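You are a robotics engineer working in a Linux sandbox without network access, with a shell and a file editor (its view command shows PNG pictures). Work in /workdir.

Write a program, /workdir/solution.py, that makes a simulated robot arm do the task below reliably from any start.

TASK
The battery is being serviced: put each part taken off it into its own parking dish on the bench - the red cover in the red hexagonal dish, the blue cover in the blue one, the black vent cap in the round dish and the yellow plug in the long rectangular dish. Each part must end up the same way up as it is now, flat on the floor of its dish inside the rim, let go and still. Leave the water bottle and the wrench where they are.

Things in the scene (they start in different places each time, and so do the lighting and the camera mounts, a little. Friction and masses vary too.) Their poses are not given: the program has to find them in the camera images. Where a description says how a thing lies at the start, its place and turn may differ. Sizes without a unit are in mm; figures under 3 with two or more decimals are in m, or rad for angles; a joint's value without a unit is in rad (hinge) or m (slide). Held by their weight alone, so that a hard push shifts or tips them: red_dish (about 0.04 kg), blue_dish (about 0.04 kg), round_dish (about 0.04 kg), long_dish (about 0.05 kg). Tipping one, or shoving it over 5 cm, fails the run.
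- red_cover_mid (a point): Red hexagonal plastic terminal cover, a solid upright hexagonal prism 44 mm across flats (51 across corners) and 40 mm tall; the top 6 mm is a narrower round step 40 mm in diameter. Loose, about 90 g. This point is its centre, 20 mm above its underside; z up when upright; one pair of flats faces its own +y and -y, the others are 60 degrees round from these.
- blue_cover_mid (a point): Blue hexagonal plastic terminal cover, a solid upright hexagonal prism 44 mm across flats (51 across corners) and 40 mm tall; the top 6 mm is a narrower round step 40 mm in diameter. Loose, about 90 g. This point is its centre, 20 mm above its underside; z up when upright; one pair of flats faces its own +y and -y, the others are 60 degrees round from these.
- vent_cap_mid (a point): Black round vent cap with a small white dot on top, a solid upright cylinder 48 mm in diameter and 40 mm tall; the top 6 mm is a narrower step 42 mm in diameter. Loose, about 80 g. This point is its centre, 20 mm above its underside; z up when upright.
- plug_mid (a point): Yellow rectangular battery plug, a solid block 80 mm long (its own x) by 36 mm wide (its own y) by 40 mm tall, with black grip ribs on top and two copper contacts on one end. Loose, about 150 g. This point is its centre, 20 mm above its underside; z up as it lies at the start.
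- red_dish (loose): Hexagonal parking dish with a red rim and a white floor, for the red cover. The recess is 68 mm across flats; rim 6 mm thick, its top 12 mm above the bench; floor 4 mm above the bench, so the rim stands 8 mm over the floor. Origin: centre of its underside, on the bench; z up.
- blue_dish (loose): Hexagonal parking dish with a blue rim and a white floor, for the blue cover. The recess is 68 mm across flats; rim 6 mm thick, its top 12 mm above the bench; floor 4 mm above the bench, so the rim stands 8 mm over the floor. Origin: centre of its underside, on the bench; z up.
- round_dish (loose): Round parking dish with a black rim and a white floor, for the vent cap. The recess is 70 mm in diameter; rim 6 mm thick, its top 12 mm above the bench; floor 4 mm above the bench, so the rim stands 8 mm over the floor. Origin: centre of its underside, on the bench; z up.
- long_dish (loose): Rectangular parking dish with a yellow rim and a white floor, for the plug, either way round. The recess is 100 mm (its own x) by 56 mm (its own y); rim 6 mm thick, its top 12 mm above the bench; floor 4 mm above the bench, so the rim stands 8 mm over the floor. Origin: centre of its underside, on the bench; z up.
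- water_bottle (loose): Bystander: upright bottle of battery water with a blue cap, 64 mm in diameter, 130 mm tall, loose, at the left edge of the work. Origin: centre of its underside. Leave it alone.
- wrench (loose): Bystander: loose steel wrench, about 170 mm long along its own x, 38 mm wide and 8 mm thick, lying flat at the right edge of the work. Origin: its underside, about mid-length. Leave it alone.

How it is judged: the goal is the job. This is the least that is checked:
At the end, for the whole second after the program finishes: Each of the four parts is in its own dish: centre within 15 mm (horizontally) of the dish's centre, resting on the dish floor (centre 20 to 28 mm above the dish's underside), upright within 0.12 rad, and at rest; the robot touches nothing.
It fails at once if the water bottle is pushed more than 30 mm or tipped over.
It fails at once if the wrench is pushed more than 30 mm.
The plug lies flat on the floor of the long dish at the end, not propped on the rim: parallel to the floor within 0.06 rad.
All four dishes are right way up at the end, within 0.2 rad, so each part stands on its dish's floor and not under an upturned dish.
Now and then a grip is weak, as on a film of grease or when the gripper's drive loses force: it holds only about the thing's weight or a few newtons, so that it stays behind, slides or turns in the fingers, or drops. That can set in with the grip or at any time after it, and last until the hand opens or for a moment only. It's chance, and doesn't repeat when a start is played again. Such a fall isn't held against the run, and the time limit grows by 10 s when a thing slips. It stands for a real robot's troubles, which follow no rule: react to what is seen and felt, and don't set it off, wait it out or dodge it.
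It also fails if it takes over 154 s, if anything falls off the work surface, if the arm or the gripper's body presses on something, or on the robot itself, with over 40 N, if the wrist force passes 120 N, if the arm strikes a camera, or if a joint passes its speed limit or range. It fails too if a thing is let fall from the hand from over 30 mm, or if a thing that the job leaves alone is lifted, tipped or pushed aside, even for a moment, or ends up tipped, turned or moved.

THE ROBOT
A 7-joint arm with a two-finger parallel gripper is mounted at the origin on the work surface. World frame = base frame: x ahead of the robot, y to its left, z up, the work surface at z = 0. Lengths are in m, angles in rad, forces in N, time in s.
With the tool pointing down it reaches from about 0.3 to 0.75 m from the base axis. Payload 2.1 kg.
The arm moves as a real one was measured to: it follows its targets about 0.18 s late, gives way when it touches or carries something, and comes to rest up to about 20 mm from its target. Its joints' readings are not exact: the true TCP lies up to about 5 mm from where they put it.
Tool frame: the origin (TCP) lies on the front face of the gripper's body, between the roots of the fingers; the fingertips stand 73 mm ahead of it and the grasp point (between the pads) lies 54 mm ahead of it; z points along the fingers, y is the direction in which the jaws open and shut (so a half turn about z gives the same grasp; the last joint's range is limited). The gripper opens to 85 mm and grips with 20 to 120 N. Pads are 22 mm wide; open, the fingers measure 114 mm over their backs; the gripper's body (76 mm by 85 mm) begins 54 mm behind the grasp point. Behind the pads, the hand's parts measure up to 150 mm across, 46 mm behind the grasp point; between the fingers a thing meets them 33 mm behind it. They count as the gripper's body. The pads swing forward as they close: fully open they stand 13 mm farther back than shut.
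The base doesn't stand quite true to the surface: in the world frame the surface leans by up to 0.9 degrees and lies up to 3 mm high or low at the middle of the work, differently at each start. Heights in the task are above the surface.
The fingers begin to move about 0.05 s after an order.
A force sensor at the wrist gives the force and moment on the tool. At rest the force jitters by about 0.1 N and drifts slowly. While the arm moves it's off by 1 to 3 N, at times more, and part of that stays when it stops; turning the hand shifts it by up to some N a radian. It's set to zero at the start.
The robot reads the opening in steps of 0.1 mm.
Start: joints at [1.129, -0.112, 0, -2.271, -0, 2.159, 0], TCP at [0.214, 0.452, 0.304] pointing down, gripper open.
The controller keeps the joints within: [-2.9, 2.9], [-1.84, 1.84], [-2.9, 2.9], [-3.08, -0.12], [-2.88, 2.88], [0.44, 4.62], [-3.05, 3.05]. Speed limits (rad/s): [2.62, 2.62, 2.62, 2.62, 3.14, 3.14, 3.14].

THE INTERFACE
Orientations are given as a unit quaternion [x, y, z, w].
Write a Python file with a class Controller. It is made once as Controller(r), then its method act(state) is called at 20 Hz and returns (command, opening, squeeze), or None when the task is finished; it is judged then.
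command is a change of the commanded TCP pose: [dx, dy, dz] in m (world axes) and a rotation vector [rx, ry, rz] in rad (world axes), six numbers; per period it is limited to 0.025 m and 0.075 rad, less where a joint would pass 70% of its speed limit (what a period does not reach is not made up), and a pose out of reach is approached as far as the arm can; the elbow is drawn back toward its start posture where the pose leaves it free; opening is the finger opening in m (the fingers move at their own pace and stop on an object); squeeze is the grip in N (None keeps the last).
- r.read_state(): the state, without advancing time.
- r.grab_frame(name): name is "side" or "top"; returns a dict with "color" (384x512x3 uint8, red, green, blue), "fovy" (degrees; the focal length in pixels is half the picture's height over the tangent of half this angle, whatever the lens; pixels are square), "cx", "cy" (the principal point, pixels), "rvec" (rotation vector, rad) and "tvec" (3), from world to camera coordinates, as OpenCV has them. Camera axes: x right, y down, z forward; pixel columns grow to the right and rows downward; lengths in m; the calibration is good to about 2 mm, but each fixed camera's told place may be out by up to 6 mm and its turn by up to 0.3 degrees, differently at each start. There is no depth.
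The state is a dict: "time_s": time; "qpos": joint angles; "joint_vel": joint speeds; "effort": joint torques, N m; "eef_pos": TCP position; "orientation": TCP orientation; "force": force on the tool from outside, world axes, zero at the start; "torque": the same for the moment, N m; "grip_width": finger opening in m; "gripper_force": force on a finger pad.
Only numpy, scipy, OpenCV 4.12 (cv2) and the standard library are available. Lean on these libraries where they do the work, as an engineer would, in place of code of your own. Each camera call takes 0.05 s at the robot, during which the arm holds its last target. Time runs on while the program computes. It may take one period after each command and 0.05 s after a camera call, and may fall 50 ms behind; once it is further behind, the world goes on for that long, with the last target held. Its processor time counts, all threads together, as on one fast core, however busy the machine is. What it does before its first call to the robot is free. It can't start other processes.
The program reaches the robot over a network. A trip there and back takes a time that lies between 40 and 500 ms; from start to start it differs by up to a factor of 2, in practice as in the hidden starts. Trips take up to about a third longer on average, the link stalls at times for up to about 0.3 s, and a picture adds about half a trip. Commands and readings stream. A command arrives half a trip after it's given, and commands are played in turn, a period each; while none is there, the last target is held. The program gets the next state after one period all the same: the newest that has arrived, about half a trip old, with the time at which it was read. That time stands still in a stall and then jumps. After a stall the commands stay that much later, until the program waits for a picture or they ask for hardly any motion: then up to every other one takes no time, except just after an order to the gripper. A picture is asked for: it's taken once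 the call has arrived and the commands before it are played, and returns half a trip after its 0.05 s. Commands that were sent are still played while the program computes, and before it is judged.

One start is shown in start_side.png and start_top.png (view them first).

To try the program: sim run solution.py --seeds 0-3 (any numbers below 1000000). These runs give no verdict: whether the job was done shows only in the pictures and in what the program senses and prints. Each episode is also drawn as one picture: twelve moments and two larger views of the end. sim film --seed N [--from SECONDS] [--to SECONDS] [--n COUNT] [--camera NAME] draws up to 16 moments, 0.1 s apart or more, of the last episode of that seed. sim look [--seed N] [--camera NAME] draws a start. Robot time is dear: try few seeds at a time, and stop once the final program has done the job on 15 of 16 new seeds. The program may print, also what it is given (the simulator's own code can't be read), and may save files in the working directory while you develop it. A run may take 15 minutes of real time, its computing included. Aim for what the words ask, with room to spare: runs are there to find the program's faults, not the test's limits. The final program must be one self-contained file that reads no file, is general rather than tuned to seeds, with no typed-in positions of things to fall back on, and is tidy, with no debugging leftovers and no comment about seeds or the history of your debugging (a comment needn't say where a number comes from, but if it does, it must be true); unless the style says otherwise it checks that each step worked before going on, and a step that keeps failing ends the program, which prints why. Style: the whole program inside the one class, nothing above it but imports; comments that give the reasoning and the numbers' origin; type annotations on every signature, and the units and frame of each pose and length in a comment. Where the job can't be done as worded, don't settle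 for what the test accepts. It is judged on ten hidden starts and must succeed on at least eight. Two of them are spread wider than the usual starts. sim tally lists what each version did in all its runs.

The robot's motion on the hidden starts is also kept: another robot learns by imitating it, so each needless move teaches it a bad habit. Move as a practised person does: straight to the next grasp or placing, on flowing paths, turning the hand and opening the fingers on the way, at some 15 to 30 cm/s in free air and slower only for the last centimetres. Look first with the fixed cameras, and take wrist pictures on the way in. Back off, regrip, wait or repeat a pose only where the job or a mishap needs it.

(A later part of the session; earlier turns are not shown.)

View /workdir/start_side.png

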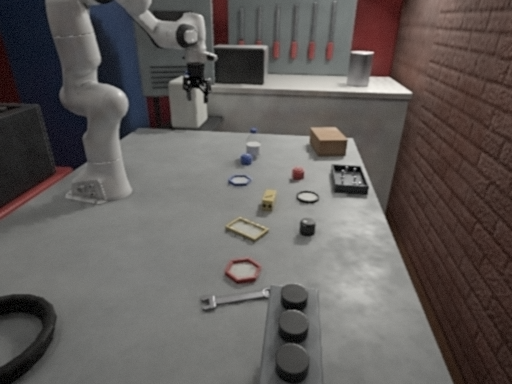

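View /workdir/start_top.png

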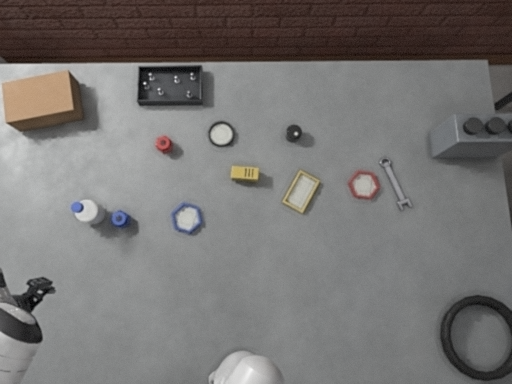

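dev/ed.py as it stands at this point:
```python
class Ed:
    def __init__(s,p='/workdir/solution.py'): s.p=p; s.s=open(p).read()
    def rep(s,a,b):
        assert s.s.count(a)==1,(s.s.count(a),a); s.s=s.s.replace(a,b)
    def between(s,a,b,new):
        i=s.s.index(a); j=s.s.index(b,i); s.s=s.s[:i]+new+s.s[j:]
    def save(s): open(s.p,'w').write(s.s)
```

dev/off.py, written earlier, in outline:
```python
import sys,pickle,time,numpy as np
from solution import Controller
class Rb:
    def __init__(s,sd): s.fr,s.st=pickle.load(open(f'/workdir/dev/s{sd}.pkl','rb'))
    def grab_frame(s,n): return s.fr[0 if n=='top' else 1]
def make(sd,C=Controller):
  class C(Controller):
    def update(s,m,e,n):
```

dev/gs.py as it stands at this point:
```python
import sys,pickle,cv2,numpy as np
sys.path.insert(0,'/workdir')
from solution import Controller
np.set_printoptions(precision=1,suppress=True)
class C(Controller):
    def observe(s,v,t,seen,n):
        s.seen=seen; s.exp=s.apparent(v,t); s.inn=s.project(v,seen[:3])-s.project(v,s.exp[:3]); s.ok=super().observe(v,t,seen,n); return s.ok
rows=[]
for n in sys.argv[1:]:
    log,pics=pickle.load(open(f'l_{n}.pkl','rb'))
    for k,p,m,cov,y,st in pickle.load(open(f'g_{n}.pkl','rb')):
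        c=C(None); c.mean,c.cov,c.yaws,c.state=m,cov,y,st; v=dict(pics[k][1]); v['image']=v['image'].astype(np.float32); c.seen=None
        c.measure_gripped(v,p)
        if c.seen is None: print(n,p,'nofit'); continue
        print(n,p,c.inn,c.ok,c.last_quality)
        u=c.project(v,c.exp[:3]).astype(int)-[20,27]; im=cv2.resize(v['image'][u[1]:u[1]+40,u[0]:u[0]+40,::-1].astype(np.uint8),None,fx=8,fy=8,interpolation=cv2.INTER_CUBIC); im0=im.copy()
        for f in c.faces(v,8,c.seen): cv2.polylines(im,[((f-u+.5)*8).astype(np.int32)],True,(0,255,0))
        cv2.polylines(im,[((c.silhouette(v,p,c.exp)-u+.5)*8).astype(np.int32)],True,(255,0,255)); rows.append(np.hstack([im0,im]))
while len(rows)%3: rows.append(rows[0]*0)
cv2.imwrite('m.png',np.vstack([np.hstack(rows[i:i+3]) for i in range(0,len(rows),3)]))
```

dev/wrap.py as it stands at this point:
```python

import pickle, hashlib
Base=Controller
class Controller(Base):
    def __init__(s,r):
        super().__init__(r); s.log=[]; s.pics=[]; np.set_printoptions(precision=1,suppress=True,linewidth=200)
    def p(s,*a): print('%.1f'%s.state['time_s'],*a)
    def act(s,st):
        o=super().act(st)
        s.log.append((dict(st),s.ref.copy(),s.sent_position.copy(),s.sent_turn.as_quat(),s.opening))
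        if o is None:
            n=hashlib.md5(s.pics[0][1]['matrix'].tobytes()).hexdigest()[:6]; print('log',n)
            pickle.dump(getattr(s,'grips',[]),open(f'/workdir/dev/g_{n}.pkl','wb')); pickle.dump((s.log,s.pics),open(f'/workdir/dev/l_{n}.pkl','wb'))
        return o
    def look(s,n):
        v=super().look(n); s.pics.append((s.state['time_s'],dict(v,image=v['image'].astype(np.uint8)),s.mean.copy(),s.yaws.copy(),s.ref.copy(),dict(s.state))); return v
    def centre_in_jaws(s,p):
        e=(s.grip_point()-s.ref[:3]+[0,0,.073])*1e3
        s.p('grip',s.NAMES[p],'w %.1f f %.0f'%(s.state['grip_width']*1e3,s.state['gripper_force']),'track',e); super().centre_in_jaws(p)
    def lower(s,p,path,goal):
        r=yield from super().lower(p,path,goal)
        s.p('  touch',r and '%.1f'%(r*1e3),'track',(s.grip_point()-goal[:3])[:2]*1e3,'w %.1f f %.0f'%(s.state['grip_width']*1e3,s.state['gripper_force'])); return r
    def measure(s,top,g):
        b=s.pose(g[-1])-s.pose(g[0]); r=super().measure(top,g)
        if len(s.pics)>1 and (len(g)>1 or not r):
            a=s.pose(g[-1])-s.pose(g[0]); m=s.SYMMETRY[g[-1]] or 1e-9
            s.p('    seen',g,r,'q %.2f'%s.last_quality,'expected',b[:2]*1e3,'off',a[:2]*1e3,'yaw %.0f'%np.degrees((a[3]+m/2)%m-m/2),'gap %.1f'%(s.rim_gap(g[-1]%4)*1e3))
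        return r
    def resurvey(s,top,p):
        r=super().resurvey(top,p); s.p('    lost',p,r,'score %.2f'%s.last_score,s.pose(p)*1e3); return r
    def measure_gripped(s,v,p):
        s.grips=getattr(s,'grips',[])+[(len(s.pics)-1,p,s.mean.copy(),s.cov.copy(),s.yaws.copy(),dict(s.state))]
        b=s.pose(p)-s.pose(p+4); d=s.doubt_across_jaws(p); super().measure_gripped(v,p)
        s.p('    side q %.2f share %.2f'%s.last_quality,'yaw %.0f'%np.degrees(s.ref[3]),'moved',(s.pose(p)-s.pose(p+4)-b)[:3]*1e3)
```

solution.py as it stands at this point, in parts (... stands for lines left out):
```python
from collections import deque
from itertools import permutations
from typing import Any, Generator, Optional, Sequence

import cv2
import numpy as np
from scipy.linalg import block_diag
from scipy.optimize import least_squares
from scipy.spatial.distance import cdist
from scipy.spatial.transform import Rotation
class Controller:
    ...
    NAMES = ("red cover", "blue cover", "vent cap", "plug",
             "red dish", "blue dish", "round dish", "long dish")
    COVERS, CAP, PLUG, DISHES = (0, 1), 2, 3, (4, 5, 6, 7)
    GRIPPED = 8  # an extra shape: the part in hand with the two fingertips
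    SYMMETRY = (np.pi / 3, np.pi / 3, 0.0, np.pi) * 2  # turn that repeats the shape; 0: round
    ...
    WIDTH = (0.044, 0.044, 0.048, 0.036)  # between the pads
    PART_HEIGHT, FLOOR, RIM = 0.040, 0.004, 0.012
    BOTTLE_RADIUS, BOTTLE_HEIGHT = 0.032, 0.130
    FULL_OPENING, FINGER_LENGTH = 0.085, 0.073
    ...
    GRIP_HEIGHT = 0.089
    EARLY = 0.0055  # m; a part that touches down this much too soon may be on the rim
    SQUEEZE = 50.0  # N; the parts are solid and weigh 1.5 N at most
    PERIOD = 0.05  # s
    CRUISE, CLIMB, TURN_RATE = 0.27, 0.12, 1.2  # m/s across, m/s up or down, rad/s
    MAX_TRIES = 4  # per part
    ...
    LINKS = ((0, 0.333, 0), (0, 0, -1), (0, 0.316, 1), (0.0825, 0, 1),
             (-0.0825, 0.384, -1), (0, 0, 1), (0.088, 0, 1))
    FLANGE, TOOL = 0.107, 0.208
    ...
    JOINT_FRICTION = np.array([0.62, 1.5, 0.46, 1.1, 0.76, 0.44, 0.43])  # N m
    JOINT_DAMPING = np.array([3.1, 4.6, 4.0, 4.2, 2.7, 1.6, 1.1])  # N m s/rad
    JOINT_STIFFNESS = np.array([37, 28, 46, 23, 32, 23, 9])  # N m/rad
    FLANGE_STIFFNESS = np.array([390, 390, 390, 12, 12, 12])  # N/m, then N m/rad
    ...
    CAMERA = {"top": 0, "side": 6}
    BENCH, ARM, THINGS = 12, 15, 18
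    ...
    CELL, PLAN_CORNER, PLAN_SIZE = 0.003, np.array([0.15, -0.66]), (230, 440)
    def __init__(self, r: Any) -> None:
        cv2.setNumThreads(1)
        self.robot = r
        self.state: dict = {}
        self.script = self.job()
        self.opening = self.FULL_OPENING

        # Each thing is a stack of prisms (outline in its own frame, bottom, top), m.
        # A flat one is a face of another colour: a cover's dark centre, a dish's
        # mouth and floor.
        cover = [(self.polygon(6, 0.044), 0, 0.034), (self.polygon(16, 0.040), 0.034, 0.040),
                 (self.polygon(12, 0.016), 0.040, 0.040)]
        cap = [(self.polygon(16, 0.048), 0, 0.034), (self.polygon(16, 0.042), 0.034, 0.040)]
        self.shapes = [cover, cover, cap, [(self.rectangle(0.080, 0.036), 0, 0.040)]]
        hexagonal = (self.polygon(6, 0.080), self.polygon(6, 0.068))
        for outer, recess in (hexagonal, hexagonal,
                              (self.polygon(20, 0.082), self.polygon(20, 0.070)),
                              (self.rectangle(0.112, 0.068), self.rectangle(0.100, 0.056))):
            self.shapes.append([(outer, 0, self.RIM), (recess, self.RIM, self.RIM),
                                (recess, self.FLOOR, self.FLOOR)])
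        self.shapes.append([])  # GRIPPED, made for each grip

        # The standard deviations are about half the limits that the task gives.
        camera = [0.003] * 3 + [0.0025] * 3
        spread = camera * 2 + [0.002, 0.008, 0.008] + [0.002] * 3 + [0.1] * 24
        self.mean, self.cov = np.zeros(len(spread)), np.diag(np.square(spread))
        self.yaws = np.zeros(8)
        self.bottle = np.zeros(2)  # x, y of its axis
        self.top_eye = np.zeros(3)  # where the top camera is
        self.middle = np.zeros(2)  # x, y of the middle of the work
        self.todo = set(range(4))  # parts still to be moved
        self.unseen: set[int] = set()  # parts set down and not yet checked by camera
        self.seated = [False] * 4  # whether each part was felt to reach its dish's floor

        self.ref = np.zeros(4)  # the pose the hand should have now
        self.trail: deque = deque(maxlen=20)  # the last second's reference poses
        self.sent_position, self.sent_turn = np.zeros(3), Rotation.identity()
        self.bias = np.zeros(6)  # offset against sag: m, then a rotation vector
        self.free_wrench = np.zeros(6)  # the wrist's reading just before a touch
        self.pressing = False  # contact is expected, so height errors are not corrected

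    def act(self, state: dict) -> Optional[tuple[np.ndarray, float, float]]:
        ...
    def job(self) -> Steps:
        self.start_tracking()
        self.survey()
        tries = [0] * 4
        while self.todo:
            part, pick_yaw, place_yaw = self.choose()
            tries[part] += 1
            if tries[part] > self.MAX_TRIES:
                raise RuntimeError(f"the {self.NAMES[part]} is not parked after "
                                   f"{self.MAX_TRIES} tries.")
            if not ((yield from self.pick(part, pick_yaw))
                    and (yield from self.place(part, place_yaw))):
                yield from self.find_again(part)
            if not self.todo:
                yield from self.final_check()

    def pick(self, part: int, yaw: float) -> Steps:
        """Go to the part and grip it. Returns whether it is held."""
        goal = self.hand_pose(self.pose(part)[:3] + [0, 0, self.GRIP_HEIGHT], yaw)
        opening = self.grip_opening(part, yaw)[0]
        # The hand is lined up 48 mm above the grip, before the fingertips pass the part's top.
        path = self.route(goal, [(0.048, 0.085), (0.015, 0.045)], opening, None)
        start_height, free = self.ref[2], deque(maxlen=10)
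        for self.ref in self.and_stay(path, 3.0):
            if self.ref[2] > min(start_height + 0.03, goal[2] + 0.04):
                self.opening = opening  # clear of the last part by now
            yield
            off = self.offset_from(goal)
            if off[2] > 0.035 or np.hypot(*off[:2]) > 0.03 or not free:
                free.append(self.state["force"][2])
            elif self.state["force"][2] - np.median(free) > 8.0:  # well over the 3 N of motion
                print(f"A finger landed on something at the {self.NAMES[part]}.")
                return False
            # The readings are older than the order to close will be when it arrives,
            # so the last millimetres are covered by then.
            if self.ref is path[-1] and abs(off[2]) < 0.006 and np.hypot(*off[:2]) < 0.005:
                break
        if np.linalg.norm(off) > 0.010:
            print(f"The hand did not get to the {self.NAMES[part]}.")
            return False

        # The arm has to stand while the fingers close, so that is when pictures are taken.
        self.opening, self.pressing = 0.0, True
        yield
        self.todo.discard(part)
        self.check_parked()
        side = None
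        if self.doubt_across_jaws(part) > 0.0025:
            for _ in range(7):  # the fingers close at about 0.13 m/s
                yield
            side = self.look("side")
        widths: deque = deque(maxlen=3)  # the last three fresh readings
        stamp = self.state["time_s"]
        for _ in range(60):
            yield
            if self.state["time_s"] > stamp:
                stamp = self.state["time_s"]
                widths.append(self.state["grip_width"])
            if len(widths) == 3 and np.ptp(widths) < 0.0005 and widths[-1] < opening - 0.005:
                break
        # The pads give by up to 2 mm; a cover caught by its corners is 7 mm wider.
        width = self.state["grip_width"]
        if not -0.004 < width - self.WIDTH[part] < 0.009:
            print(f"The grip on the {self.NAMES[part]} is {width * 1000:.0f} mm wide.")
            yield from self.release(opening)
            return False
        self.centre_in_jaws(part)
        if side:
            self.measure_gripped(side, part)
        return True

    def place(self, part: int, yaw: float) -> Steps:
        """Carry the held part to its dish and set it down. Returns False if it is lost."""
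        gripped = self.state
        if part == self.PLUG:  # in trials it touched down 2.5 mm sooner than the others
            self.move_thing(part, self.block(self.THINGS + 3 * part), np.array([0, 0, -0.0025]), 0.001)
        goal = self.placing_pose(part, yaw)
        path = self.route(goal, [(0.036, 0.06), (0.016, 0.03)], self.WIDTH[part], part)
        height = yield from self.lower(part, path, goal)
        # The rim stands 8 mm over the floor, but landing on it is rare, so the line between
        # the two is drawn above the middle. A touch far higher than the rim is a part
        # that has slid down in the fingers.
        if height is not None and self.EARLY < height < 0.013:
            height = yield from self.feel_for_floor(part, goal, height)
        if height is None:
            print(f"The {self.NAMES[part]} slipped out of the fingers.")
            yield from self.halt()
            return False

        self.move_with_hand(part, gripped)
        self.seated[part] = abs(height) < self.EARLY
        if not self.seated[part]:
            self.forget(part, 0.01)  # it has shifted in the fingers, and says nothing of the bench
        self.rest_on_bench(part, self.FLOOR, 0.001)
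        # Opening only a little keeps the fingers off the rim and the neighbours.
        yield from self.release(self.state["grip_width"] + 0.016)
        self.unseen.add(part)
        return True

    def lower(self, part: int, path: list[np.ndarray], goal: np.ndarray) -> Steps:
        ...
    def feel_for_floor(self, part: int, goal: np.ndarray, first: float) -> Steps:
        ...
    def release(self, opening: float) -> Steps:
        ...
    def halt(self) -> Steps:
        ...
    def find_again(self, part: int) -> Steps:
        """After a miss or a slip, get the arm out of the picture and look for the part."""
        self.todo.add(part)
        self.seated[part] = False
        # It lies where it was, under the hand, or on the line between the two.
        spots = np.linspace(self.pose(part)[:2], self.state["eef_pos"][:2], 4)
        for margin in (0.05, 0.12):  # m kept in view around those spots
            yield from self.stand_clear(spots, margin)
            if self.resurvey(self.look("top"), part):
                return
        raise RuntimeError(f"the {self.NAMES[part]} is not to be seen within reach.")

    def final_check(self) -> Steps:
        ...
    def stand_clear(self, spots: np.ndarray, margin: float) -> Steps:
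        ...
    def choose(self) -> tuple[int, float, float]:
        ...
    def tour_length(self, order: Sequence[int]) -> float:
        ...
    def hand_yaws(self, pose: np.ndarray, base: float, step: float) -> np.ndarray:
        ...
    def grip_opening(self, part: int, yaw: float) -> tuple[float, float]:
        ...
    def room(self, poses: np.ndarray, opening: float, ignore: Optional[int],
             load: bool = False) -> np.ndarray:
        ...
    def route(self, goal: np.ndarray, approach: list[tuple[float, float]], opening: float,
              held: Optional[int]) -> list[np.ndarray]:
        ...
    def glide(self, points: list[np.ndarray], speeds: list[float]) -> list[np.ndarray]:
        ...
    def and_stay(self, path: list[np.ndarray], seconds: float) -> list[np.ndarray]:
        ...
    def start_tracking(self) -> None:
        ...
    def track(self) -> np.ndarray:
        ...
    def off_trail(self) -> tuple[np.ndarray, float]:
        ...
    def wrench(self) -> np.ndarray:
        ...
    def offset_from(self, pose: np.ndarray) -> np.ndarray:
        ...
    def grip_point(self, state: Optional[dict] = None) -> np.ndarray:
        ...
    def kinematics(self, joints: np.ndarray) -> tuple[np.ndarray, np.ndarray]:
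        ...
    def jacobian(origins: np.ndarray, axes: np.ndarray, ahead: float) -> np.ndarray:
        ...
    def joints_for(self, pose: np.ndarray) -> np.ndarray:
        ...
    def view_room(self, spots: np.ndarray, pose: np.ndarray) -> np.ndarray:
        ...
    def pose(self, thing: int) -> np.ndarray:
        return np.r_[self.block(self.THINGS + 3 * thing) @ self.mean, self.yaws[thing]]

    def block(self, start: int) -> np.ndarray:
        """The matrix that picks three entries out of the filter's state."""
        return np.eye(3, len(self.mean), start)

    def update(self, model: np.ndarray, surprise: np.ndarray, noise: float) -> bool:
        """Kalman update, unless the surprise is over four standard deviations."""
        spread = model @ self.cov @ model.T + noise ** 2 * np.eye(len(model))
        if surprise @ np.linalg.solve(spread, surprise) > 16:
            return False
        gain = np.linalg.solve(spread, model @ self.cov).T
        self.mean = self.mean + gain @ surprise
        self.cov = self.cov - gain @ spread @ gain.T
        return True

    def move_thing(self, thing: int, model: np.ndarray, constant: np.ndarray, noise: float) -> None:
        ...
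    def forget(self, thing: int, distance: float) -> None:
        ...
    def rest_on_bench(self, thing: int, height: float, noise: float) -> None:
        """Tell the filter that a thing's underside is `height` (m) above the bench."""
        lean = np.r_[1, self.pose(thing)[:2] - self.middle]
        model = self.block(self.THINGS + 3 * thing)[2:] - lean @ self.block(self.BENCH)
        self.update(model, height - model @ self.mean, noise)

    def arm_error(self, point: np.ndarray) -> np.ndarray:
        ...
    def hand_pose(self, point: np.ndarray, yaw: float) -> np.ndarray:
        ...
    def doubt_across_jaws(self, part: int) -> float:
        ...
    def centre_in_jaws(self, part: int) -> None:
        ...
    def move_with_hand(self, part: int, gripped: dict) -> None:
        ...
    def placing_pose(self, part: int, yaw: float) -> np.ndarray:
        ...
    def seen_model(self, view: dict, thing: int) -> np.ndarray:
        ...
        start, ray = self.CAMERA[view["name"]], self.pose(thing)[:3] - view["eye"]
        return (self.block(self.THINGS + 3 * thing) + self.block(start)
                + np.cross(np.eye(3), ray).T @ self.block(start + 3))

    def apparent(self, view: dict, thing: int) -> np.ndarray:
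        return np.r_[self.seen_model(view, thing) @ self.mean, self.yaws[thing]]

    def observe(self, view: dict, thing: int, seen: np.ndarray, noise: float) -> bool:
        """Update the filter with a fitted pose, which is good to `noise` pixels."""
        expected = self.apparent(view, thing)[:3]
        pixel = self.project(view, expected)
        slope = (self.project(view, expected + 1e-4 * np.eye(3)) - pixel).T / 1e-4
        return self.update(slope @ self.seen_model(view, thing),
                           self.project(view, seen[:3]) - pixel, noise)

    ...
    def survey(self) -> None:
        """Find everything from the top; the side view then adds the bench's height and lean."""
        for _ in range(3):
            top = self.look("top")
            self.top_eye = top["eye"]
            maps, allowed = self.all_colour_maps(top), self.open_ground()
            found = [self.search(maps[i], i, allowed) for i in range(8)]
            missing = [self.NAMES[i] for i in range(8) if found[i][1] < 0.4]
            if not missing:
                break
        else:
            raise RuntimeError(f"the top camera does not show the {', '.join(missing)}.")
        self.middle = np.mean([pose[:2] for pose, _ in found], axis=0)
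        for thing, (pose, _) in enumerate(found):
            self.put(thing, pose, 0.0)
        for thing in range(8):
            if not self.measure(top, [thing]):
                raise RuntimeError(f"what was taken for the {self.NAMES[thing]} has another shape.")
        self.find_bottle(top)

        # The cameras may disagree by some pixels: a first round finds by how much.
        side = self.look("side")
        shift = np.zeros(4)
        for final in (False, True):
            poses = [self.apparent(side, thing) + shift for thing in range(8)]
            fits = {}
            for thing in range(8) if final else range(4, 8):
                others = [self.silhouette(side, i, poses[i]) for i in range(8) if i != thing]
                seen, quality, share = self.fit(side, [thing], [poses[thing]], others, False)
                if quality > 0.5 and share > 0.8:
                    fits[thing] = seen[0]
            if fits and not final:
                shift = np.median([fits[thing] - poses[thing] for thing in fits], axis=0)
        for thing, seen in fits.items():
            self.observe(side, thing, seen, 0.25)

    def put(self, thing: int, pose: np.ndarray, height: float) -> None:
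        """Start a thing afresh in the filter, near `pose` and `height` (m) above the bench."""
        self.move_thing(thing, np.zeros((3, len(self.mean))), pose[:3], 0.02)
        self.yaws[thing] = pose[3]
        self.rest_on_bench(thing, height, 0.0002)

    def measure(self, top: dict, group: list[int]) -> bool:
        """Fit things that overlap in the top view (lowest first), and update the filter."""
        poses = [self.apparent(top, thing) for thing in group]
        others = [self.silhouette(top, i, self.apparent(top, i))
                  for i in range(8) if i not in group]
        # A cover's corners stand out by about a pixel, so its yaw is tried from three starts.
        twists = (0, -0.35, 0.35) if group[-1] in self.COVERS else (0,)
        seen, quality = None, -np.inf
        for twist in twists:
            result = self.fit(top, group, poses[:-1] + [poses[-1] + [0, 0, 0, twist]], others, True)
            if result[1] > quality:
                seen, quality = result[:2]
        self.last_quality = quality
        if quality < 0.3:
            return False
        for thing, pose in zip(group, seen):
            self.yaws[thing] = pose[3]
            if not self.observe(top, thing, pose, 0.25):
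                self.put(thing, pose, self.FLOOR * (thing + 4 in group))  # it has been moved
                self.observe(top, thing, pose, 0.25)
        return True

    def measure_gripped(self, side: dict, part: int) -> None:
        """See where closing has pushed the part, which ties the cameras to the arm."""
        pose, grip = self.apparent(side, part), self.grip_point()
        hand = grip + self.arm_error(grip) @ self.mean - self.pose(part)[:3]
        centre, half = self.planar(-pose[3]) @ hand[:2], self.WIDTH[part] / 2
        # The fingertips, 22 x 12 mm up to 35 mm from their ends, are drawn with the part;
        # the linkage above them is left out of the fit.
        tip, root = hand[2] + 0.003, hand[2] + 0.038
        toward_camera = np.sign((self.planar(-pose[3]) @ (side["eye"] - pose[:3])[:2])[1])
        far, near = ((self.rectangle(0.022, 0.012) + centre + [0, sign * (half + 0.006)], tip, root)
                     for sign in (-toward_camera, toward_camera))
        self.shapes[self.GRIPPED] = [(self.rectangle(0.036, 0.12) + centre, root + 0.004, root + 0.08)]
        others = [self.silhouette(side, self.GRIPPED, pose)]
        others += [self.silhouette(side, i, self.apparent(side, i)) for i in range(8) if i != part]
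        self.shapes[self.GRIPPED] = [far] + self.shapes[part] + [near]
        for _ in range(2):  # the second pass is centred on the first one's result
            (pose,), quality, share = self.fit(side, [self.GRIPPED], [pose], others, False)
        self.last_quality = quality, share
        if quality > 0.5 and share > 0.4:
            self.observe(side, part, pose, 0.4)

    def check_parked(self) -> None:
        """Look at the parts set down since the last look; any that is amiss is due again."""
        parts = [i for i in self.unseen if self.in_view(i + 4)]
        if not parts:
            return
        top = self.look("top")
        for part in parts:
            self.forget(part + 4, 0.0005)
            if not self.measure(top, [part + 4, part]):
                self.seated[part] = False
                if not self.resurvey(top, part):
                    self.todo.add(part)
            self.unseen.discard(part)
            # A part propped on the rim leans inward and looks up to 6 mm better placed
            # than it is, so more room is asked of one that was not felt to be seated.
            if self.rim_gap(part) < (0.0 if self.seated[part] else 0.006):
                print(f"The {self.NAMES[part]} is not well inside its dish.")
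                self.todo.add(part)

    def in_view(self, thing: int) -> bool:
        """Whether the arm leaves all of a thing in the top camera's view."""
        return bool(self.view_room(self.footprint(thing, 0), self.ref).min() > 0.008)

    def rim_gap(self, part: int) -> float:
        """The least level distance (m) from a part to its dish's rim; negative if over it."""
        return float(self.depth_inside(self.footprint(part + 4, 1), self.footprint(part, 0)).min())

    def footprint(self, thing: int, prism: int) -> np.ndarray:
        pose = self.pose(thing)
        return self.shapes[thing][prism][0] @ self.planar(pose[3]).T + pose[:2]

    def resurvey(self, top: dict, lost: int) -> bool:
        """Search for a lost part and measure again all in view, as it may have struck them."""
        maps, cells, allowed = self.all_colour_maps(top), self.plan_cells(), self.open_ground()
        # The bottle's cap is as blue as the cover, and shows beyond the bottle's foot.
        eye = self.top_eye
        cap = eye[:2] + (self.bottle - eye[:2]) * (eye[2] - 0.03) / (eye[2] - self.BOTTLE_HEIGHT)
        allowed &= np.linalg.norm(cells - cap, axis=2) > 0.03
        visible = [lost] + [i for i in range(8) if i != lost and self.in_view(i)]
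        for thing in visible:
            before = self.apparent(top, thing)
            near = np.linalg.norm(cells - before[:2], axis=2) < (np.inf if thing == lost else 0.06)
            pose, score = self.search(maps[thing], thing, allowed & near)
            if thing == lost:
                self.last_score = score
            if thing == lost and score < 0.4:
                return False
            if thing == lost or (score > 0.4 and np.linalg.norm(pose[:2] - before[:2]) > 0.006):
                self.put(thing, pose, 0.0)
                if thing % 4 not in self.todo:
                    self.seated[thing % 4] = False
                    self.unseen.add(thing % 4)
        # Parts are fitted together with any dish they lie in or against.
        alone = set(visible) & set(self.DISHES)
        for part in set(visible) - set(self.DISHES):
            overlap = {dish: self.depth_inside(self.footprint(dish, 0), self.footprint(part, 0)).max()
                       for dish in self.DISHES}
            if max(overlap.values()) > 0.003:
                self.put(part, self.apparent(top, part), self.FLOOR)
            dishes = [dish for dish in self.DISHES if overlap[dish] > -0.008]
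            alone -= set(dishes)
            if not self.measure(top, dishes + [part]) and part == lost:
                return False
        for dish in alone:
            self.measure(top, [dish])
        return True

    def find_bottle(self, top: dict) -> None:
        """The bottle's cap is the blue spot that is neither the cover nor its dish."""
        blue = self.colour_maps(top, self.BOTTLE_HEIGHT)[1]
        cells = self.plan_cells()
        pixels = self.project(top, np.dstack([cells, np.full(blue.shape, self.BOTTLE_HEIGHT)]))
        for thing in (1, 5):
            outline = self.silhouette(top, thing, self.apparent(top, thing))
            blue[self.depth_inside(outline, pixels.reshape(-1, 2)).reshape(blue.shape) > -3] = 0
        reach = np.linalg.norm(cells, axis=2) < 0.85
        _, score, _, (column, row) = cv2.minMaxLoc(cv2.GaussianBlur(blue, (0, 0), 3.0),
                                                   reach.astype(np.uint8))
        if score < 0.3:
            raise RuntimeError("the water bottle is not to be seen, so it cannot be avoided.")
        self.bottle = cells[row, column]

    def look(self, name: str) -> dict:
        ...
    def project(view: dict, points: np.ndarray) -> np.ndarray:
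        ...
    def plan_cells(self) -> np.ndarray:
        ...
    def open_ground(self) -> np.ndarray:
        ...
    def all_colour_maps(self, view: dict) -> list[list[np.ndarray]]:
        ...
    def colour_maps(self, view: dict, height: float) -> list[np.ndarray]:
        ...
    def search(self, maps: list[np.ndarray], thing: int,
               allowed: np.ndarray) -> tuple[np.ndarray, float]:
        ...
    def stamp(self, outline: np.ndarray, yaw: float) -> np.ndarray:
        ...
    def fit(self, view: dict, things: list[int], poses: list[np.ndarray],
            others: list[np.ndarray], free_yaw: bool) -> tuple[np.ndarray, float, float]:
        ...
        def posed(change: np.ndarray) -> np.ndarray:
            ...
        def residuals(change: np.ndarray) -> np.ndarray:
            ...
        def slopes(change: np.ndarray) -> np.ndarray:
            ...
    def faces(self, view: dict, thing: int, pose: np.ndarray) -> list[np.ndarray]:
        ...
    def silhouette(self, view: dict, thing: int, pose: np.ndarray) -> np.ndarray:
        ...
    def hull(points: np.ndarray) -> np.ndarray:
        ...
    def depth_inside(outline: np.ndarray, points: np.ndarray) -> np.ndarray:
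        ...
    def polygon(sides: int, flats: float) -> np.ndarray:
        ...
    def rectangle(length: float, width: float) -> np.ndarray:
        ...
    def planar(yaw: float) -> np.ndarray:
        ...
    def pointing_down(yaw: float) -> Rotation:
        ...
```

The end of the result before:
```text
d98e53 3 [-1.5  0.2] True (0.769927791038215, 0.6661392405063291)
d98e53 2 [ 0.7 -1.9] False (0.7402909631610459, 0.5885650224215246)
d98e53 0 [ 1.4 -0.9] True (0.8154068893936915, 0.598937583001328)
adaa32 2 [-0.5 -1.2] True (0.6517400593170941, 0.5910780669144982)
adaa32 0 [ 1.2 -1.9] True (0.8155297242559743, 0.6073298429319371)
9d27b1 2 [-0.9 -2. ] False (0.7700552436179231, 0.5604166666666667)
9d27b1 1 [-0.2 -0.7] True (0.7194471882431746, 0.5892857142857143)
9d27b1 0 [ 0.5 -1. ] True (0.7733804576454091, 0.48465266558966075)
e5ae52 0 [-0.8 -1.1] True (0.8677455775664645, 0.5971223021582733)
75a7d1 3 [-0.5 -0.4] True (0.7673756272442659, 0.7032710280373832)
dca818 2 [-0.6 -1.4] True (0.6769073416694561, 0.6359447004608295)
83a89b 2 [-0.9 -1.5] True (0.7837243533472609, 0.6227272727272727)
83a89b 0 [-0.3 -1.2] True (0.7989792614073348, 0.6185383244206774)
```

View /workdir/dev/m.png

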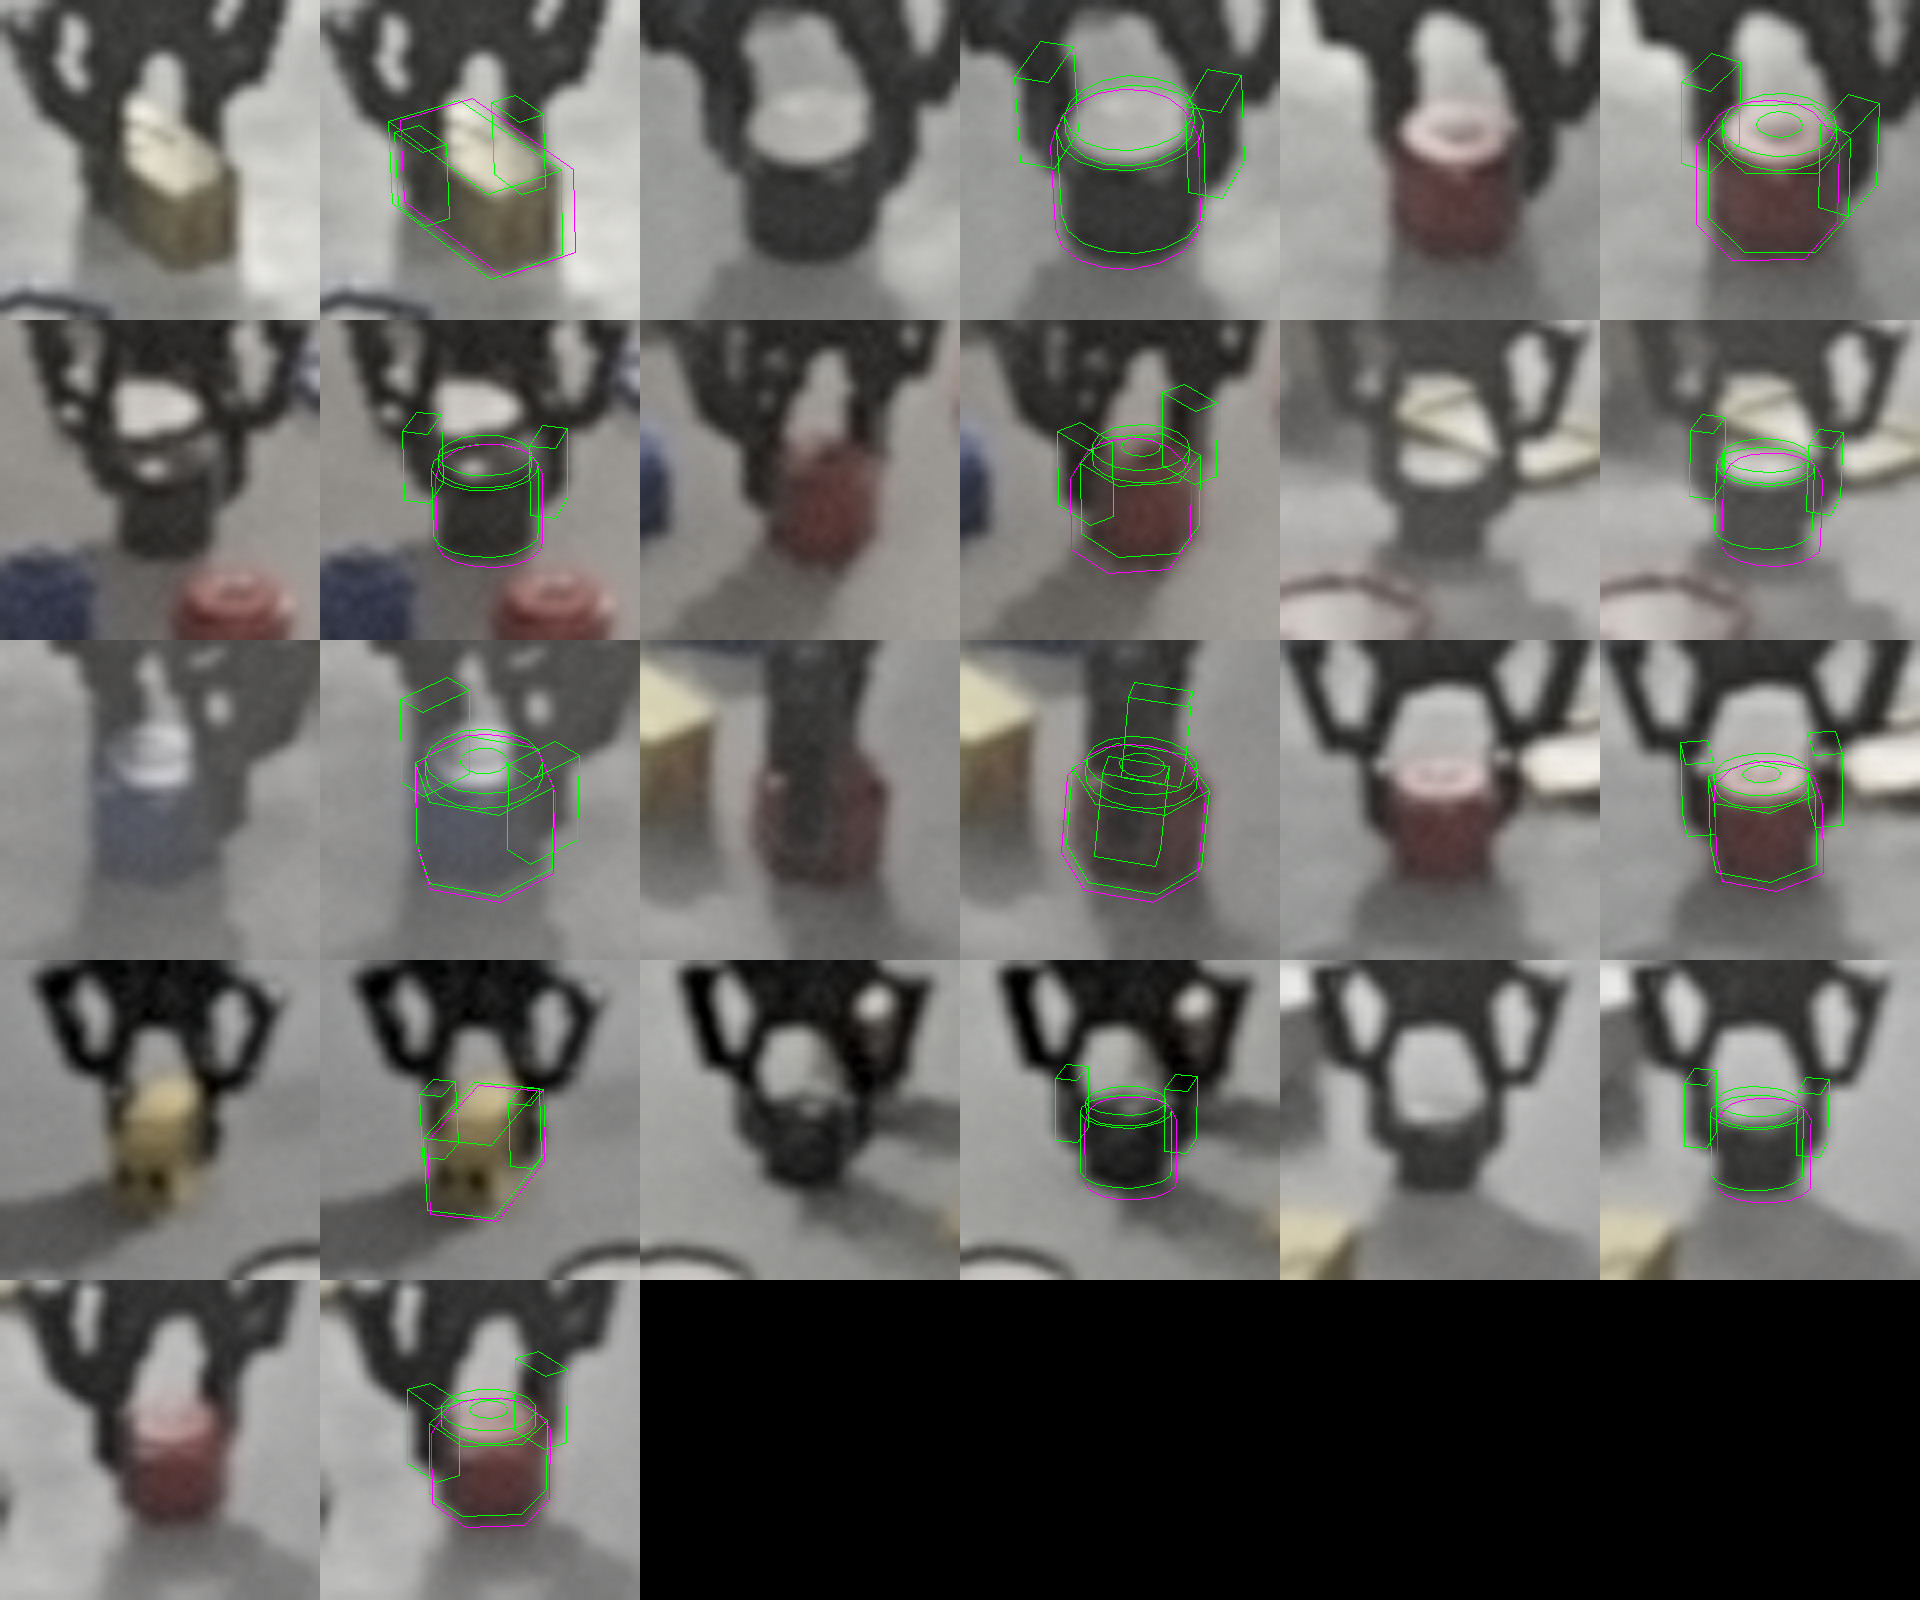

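```bash
cd /workdir/dev; for p in "0.007 0.012" "0.007 0.009" "0.003 0.008" "0.005 0.007" "0.010 0.010"; do set -- $p; sed "s/tip, root = hand\[2\] + 0.003/tip, root = hand[2] + $1/; s/self.rectangle(0.022, 0.012) + centre + \[0, sign \* (half + 0.006)\]/self.rectangle(0.022, $2) + centre + [0, sign * (half + $2 \/ 2)]/" ../solution.py > sol_t.py; sed 's/from solution/from sol_t/' gs.py > gs_t.py; echo $p; python3 gs_t.py d98e53 adaa32 9d27b1 e5ae52 75a7d1 dca818 83a89b | sed 's/.*\[\(.*\)\].*(\(....\).*/\1 \2/' | awk '{u=u" "$1; v=v" "$2; q+=$3} END{print u; print v; print q/NR}'; done
```

```text
0.007 0.012
 -1.6 0.7 1.4 -0.5 1.1 -1.1 -0.2 0.5 -0.8 -0.5 -0.6 -0.9 -0.4
 0.2 -1.3 -0.7 -1.1 -1.6 -1. -0.5 -1. -0.6 0. -1. -1. -0.6
0.763846
0.007 0.009
 -1.5 0.8 1.5 -0.3 0.9 -1.2 -0.3 0.5 -0.8 -0.4 -0.6 -0.9 -0.5
 0.2 -0.5 -0.3 -1. -1.2 -0.6 -0.1 -1. -0.5 0.1 -0.9 -0.8 -0.3
0.767692
0.003 0.008
 -1.4 0.7 1.5 -0.4 0.9 -1. -0.3 0.5 -0.9 -0.3 -0.7 -0.9 -0.6
 0.2 -0.7 -0.5 -1.1 -1.5 -1.5 -0.2 -1. -0.8 -0.3 -1.2 -1.2 -0.8
0.760769
0.005 0.007
 -1.5 0.8 1.5 -0.4 0.8 -1.1 -0.4 0.5 -0.9 -0.1 -0.6 -0.9 -0.5
 0.2 -0.5 -0.2 -1. -1.1 -0.8 -0.1 -1. -0.6 -0.4 -1. -1. -0.3
0.755385
0.010 0.010
 -1.5 0.8 1.6 -0.3 0.8 -1.1 -0.3 0.5 -0.8 -0.5 -0.5 -0.9 -0.6
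 0.2 -0.5 -0.1 -0.8 -1. -0.5 -0.1 -1. -0.2 0.3 -0.8 -0.5 -0.1
0.766923
```

```bash
cd /workdir/dev; python3 - <<'E'
from ed import Ed
e=Ed()
e.between("        # The fingertips, 22 x 12","        toward_camera =",'''        # The fingertips are drawn with the part, as 22 x 10 mm bars that stop short of their
        # tapered ends; the linkage above them is left out of the fit.
        tip, root = hand[2] + 0.009, hand[2] + 0.038
''')
e.rep("self.rectangle(0.022, 0.012) + centre + [0, sign * (half + 0.006)]","self.rectangle(0.022, 0.010) + centre + [0, sign * (half + 0.005)]")
e.rep("            self.observe(side, part, pose, 0.4)","            self.observe(side, part, pose, (0.35, 1.2))  # the taper blurs the height")
e.rep("self.observe(side, thing, seen, 0.25)","self.observe(side, thing, seen)")
e.rep('''seen: np.ndarray, noise: float) -> bool:
        """Update the filter with a fitted pose, which is good to `noise` pixels."""''','''seen: np.ndarray,
                noise: tuple[float, float] = (0.25, 0.25)) -> bool:
        """Update the filter with a fitted pose, good to `noise` pixels across and down."""''')
e.rep("surprise: np.ndarray, noise: float) -> bool:","surprise: np.ndarray, noise: Sequence[float]) -> bool:")
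e.rep("noise ** 2 * np.eye(len(model))","np.diag(np.square(noise))")
e.rep("height - model @ self.mean, noise)","height - model @ self.mean, [noise])")
e.rep("        if self.doubt_across_jaws(part) > 0.0025:\n","        # The side camera sees along y, so it is of use when the jaws close more or less along x.\n        if self.doubt_across_jaws(part) > 0.0025 and abs(np.sin(yaw)) > 0.5:\n")
e.between("    def measure(self","    def measure_gripped(",'''    def measure(self, top: dict, group: list[int],
                guesses: Optional[dict[int, list[np.ndarray]]] = None) -> bool:
        """Fit things that overlap in the top view (lowest first), and update the filter.

        The fit starts from where they are thought to be, and from any further `guesses`.
        """
        others = [self.silhouette(top, i, self.apparent(top, i)) for i in range(8) if i not in group]
        starts = product(*([self.apparent(top, i)] + (guesses or {}).get(i, []) for i in group))
        fits = [self.fit(top, group, list(poses), others, True) for poses in starts]
        if group[-1] in self.COVERS:  # its corners stand out by only a pixel, so try other yaws
            poses = list(max(fits, key=itemgetter(1))[0])
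            fits += [self.fit(top, group, poses[:-1] + [poses[-1] + [0, 0, 0, twist]], others, True)
                     for twist in (-0.35, 0.35)]
        seen, quality, _ = max(fits, key=itemgetter(1))
        self.last_quality = quality
        # True fits score from 0.7 up, or from 0.45 for the cap, whose dot is not drawn.
        if quality < (0.35 if group[-1] == self.CAP else 0.6):
            return False
        for thing, pose in zip(group, seen):
            self.yaws[thing] = pose[3]
            if not self.observe(top, thing, pose):  # it has been moved
                self.put(thing, pose, self.FLOOR * (thing + 4 in group))
                self.observe(top, thing, pose)
                self.seated[thing % 4] = False
                if thing % 4 not in self.todo:
                    self.unseen.add(thing % 4)
        return True

''')
e.rep("from itertools import permutations\n","from itertools import permutations, product\nfrom operator import itemgetter\n")
e.between("        top = self.look(\"top\")\n        for part in parts:","    def in_view(",'''        top = self.look("top")
        for part in parts:
            self.forget(part + 4, 0.0005)
            found = self.measure(top, [part + 4, part]) or self.resurvey(top, part)
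            self.unseen.discard(part)
            if not found:
                self.todo.add(part)  # to be looked for again when its turn comes
                continue
            if not self.seated[part]:
                self.require_upright(top, part)
            # A part propped on the rim leans inward and looks some 6 mm better placed
            # than it is, so more room is asked of one that was not felt to be seated.
            if self.rim_gap(part) < (0.0 if self.seated[part] else 0.0065):
                print(f"The {self.NAMES[part]} is not well inside its dish.")
                self.todo.add(part)

    def top_mark(self, top: dict, part: int) -> float:
        """The contrast of the mark on a part's top: dark centre, white dot or dark ribs."""
        pose = self.apparent(top, part)
        grid = np.mgrid[-0.034:0.035:0.002, -0.018:0.019:0.002].reshape(2, -1).T
        spots = np.c_[grid @ self.planar(pose[3]).T + pose[:2], np.full(len(grid), pose[2] + self.PART_HEIGHT)]
        pixels = self.project(top, spots).astype(np.float32)
        light = cv2.remap(top["image"], pixels[None], None, cv2.INTER_LINEAR)[0].mean(axis=1)
        radius = np.linalg.norm(grid, axis=1)
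        if part == self.PLUG:
            light = light[np.abs(grid[:, 1]) < 0.008]
            return float(1 - np.percentile(light, 5) / np.median(light))
        if part == self.CAP:
            return float(1 - np.median(light[radius < 0.017]) / light[radius < 0.017].max())
        return float(1 - light[radius < 0.005].mean() / light[np.abs(radius - 0.014) < 0.002].mean())

    def require_upright(self, top: dict, part: int) -> None:
        if self.top_mark(top, part) < (0.4 if part == self.CAP else 0.1):
            raise RuntimeError(f"the {self.NAMES[part]} has fallen over, and this program "
                               "cannot stand it up again.")

''')
e.between("    def resurvey(","    def find_bottle(",'''    def resurvey(self, top: dict, lost: int) -> bool:
        """Search for a lost part, and measure again what is near it, as it may have struck that."""
        maps, cells, allowed = self.all_colour_maps(top), self.plan_cells(), self.open_ground()
        # The bottle's cap is as blue as the cover, and shows beyond the bottle's foot.
        eye = self.top_eye
        cap = eye[:2] + (self.bottle - eye[:2]) * (eye[2] - 0.03) / (eye[2] - self.BOTTLE_HEIGHT)
        allowed &= np.linalg.norm(cells - cap, axis=2) > 0.03
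        found, score = self.search(maps[lost], lost, allowed)
        self.last_score = score
        if score < 0.35:
            return False
        self.seated[lost] = False
        self.put(lost, found, 0.0)

        nearby = [i for i in range(8) if i != lost and self.in_view(i)
                  and np.linalg.norm(self.pose(i)[:2] - found[:2]) < 0.12]
        guesses: dict[int, list[np.ndarray]] = {}
        for thing in nearby:
            before = self.apparent(top, thing)
            pose, score = self.search(maps[thing], thing,
                                      allowed & (np.linalg.norm(cells - before[:2], axis=2) < 0.06))
            if score > 0.35 and np.linalg.norm(pose[:2] - before[:2]) > 0.006:
                guesses[thing] = [pose + [0, 0, before[2], 0]]
        # A rim of the part's own colour misleads the search, so try all over that dish too.
        dish = self.apparent(top, lost + 4)
        if np.linalg.norm(dish[:2] - found[:2]) < 0.05:
            guesses[lost] = [dish + [*offset, self.FLOOR, 0] for offset in self.polygon(3, 0.008)]

        # Parts are fitted together with any dish they lie in or against.
        alone = set(nearby) & set(self.DISHES)
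        for part in [lost] + [i for i in nearby if i not in self.DISHES]:
            overlap = {i: self.depth_inside(self.footprint(i, 0), self.footprint(part, 0)).max()
                       for i in self.DISHES}
            if part == lost and max(overlap.values()) > 0.003:
                self.put(lost, found, self.FLOOR)
            dishes = [i for i in self.DISHES if overlap[i] > -0.008]
            alone -= set(dishes)
            if not self.measure(top, dishes + [part], guesses) and part == lost:
                return False
        for thing in alone:
            self.measure(top, [thing], guesses)
        return True

''')
e.rep("""            if self.resurvey(self.look("top"), part):
                return
""","""            top = self.look("top")
            if self.resurvey(top, part):
                self.require_upright(top, part)
                return
""")
e.save()
w=Ed('wrap.py'); w.rep("def measure(s,top,g):","def measure(s,top,g,*a):"); w.rep("super().measure(top,g)","super().measure(top,g,*a)")
w.rep("'gap %.1f'%(s.rim_gap(g[-1]%4)*1e3))","'gap %.1f'%(s.rim_gap(g[-1]%4)*1e3),'mark %.2f'%s.top_mark(top,g[-1]%4))"); w.rep("s.pose(p)*1e3); return r","s.pose(p)*1e3,'mark %.2f'%s.top_mark(top,p)); return r"); w.save()
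E
python3 - <<'E'
import sys; sys.path.insert(0,'/workdir/dev')
from off import *
np.set_printoptions(precision=2)
for sd in range(12):
    c=make(sd); top=c.look('top'); maps=c.all_colour_maps(top); al=c.open_ground(); cells=c.plan_cells(); sc=[];s2=[]
    for i in range(8):
        p,s=c.search(maps[i],i,al); sc.append(s); s2.append(c.search(maps[i],i,al&(np.linalg.norm(cells-p[:2],axis=2)>.06))[1])
    print(np.array([c.top_mark(top,i) for i in range(4)]),np.array(sc),np.array(s2))
E
cd /workdir; sim film --seed 8 --from 27.5 --to 30.5 --n 12
```

```text
[0.38 0.38 0.71 0.34] [0.91 0.96 0.83 0.89 0.92 0.86 0.89 0.69] [0.37 0.66 0.35 0.48 0.15 0.16 0.19 0.23]
[0.42 0.35 0.67 0.31] [0.93 0.98 0.76 0.83 0.9  0.76 0.83 0.84] [0.35 0.66 0.38 0.59 0.16 0.15 0.19 0.27]
[0.33 0.32 0.73 0.31] [0.87 0.97 0.8  0.8  0.87 0.83 0.82 0.66] [0.41 0.66 0.36 0.39 0.16 0.15 0.22 0.17]
[0.38 0.33 0.64 0.35] [0.92 0.99 0.66 0.99 0.94 0.54 0.89 0.64] [0.32 0.48 0.39 0.38 0.17 0.12 0.26 0.17]
[0.42 0.37 0.7  0.32] [0.96 0.98 0.8  0.88 0.91 0.75 0.88 0.56] [0.39 0.59 0.42 0.3  0.15 0.13 0.22 0.18]
[0.43 0.36 0.68 0.35] [0.93 0.99 0.69 0.9  0.89 0.88 0.85 0.68] [0.36 0.62 0.37 0.43 0.17 0.15 0.31 0.21]
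[0.33 0.27 0.72 0.34] [0.97 0.97 0.75 0.89 0.93 0.68 0.92 0.66] [0.32 0.68 0.5  0.35 0.16 0.13 0.21 0.18]
[0.47 0.39 0.73 0.34] [0.92 0.99 0.74 0.9  0.93 0.88 0.89 0.84] [0.38 0.65 0.37 0.51 0.16 0.15 0.16 0.24]
[0.43 0.33 0.7  0.31] [0.91 0.98 0.79 0.93 0.93 0.59 0.82 0.8 ] [0.37 0.59 0.34 0.56 0.16 0.13 0.19 0.24]
[0.34 0.34 0.71 0.33] [0.98 1.   0.75 0.94 0.92 0.7  0.88 0.56] [0.31 0.56 0.38 0.32 0.16 0.14 0.17 0.24]
[0.41 0.28 0.67 0.3 ] [0.91 0.97 0.73 0.89 0.92 0.71 0.76 0.82] [0.31 0.57 0.32 0.55 0.16 0.14 0.17 0.25]
[0.37 0.41 0.73 0.34] [0.99 0.98 0.85 0.77 0.94 0.9  0.91 0.73] [0.35 0.66 0.33 0.49 0.16 0.15 0.17 0.22]
picture: /workdir/pics/part_0_8.png
```

```bash
cd /workdir/dev; python3 - <<'E'
from ed import Ed
import re
e=Ed()
e.between("        while self.todo:\n            part, pick_yaw","    def pick(self",'''        while self.missing or self.todo or self.unseen:
            if self.missing:
                yield from self.find_again(self.missing.pop())
            elif self.todo:
                part, pick_yaw, place_yaw = self.choose()
                tries[part] += 1
                if tries[part] > self.MAX_TRIES:
                    raise RuntimeError(f"the {self.NAMES[part]} is not parked after "
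                                       f"{self.MAX_TRIES} tries.")
                if not ((yield from self.pick(part, pick_yaw))
                        and (yield from self.place(part, place_yaw))):
                    self.missing.add(part)
            else:
                yield from self.final_check()

''')
e.rep("        self.unseen: set[int]","        self.missing: set[int] = set()  # parts that are not where they were thought to be\n        self.unseen: set[int]")
e.rep("                self.todo.add(part)  # to be looked for again when its turn comes\n","                self.missing.add(part)\n")
e.rep("        self.todo.add(part)\n        self.seated[part] = False\n","        self.todo.add(part)\n        self.unseen.discard(part)\n")
e.rep("        self.todo.discard(part)\n","        self.todo.discard(part)\n        self.seated[part] = False\n")
e.rep("if group[-1] in self.COVERS:  # its corners stand out by only a pixel, so try other yaws","# A cover's corners stand out by only a pixel, so unless the hand has set its yaw,\n        # other yaws are tried.\n        if group[-1] in self.COVERS and not self.seated[group[-1]]:")
e.rep("found[i][1] < 0.4]","found[i][1] < 0.3]")
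e.rep("(0.4 if part == self.CAP else 0.1):","(0.4 if part == self.CAP else 0.15):")
e.rep("    def require_upright(self, top: dict, part: int) -> None:\n","    def require_upright(self, top: dict, part: int) -> None:\n        # Upright parts measured 0.27 or more, the cap 0.64; the limits are about half that.\n")
e.rep("0.4 if part == self.CAP else 0.15","0.35 if part == self.CAP else 0.14")
e.rep("""        # Opening only a little keeps the fingers off the rim and the neighbours.
        yield from self.release(self.state["grip_width"] + 0.016)""","""        # Opening only a little keeps the fingers off the neighbours. If they have slid down
        # into the dish it is less still, or they would wedge in the rim and lift it.
        yield from self.release(self.state["grip_width"] + (0.016 if height > -0.005 else 0.008))""")
e.s=re.sub(r" *self\.last_(quality|score) = .*\n","",e.s)
e.save()
w=Ed('wrap.py')
w.rep("    def measure(s,","""    def fit(s,*a):
        r=super().fit(*a); s.qs=getattr(s,'qs',[])+[r[1]]; s.lq=r[1:]; return r
    def search(s,m,t,a):
        r=super().search(m,t,a); s.sc=getattr(s,'sc',{}); s.sc[t]=r[1]; return r
    def measure(s,""")
w.rep("b=s.pose(g[-1])-s.pose(g[0]); r=","s.qs=[]; b=s.pose(g[-1])-s.pose(g[0]); r="); w.rep("%s.last_quality,'expected'","%max(s.qs),'expected'"); w.rep("s.last_score","s.sc[p]"); w.rep("%s.last_quality","%s.lq"); w.save()
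E
cd /workdir; mkdir -p dev/looks; for s in $(seq 100 179); do f=$(sim look --seed $s --camera top | awk '{print $2}'); mv $f dev/looks/$s.png; done
cat > dev/many.py <<'E'
from off import *
import cv2
from multiprocessing import Pool
class C(Controller):
    def fit(s,v,*a):
        if v['name']=='side': return np.array(a[1]),0,0
        r=super().fit(v,*a); s.q[a[0][-1]]=max(s.q[a[0][-1]],r[1]); return r
    def search(s,m,t,a):
        r=super().search(m,t,a); s.sc[t]=r[1]; return r
def one(sd):
    r=Rb(0); r.fr[0]['color']=cv2.imread(f'/workdir/dev/looks/{sd}.png')[...,::-1].copy(); c=C(r); c.q=np.zeros(8); c.sc=np.zeros(8); c.state=r.st; c.start_tracking()
    try: c.survey()
    except RuntimeError as e: return sd,str(e),c.sc,c.q
    rooms=[]; P=np.array([c.pose(i) for i in range(8)])
    while c.todo:
        p,a,b=c.choose(); op,room=c.grip_opening(p,a)
        g=c.hand_pose(c.pose(p)[:3]+[0,0,c.GRIP_HEIGHT],a); pa=c.route(g,[(.048,.085),(.015,.045)],op,None); c.ref=g; r1=c.room(np.array(pa),op,p)[14:].min()
        g=c.hand_pose(c.pose(p+4)[:3]+[0,0,c.GRIP_HEIGHT+.004],b); pb=c.route(g,[(.036,.06),(.016,.03)],c.WIDTH[p],p); c.ref=g
        rooms.append((room,r1,c.room(np.array(pb),c.WIDTH[p],p,True).min(),c.room(g[None],c.WIDTH[p]+.016,p)[0]))
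        c.put(p,c.pose(p+4),.004); c.todo.discard(p)
    return sd,np.min(rooms,0)*1e3,c.sc,c.q,np.hypot(P[:,0],P[:,1]),c.bottle
if __name__=='__main__':
    R=Pool(4).map(one,range(100,180)); np.set_printoptions(precision=2)
    for r in R:
        if isinstance(r[1],str) or r[1].min()<14: print(r[:4])
    R=[r for r in R if len(r)>4]; print('score',np.min([r[2] for r in R],0),'q',np.min([r[3] for r in R],0),'r',np.min([r[4] for r in R]),np.max([r[4] for r in R]),np.min([r[5] for r in R],0),np.max([r[5] for r in R],0))
E
cd dev; OMP_NUM_THREADS=1 python3 many.py
```

```text
(124, 'the water bottle is not to be seen, so it cannot be avoided.', array([0.89, 0.97, 0.42, 0.8 , 0.92, 0.68, 0.79, 0.6 ]), array([0.9 , 0.88, 0.61, 0.84, 0.87, 0.87, 0.86, 0.82]))
(133, array([ 8.76,  8.76, 11.15, 28.39]), array([0.95, 0.98, 0.83, 0.84, 0.92, 0.82, 0.81, 0.57]), array([0.89, 0.89, 0.53, 0.83, 0.8 , 0.85, 0.85, 0.81]))
(137, array([15.67, 12.54, 15.67, 41.2 ]), array([0.92, 0.99, 0.7 , 0.87, 0.94, 0.8 , 0.77, 0.67]), array([0.86, 0.89, 0.52, 0.82, 0.87, 0.87, 0.85, 0.87]))
(141, array([13.86, 13.86, 17.04, 45.39]), array([0.93, 0.97, 0.81, 0.75, 0.9 , 0.89, 0.83, 0.71]), array([0.88, 0.89, 0.53, 0.83, 0.83, 0.83, 0.79, 0.81]))
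(154, array([11.12, 11.12, 11.12, 28.18]), array([0.77, 0.98, 0.79, 0.71, 0.89, 0.88, 0.71, 0.81]), array([0.84, 0.89, 0.53, 0.86, 0.85, 0.81, 0.84, 0.8 ]))
(173, array([36.4 , 22.36, 13.26, 11.5 ]), array([0.96, 0.97, 0.64, 0.92, 0.91, 0.71, 0.52, 0.59]), array([0.81, 0.9 , 0.52, 0.79, 0.85, 0.85, 0.85, 0.85]))
score [0.77 0.9  0.42 0.71 0.8  0.41 0.52 0.36] q [0.81 0.81 0.41 0.78 0.74 0.67 0.77 0.66] r 0.389104466777269 0.7809738885749796 [0.41 0.35] [0.63 0.48]
```

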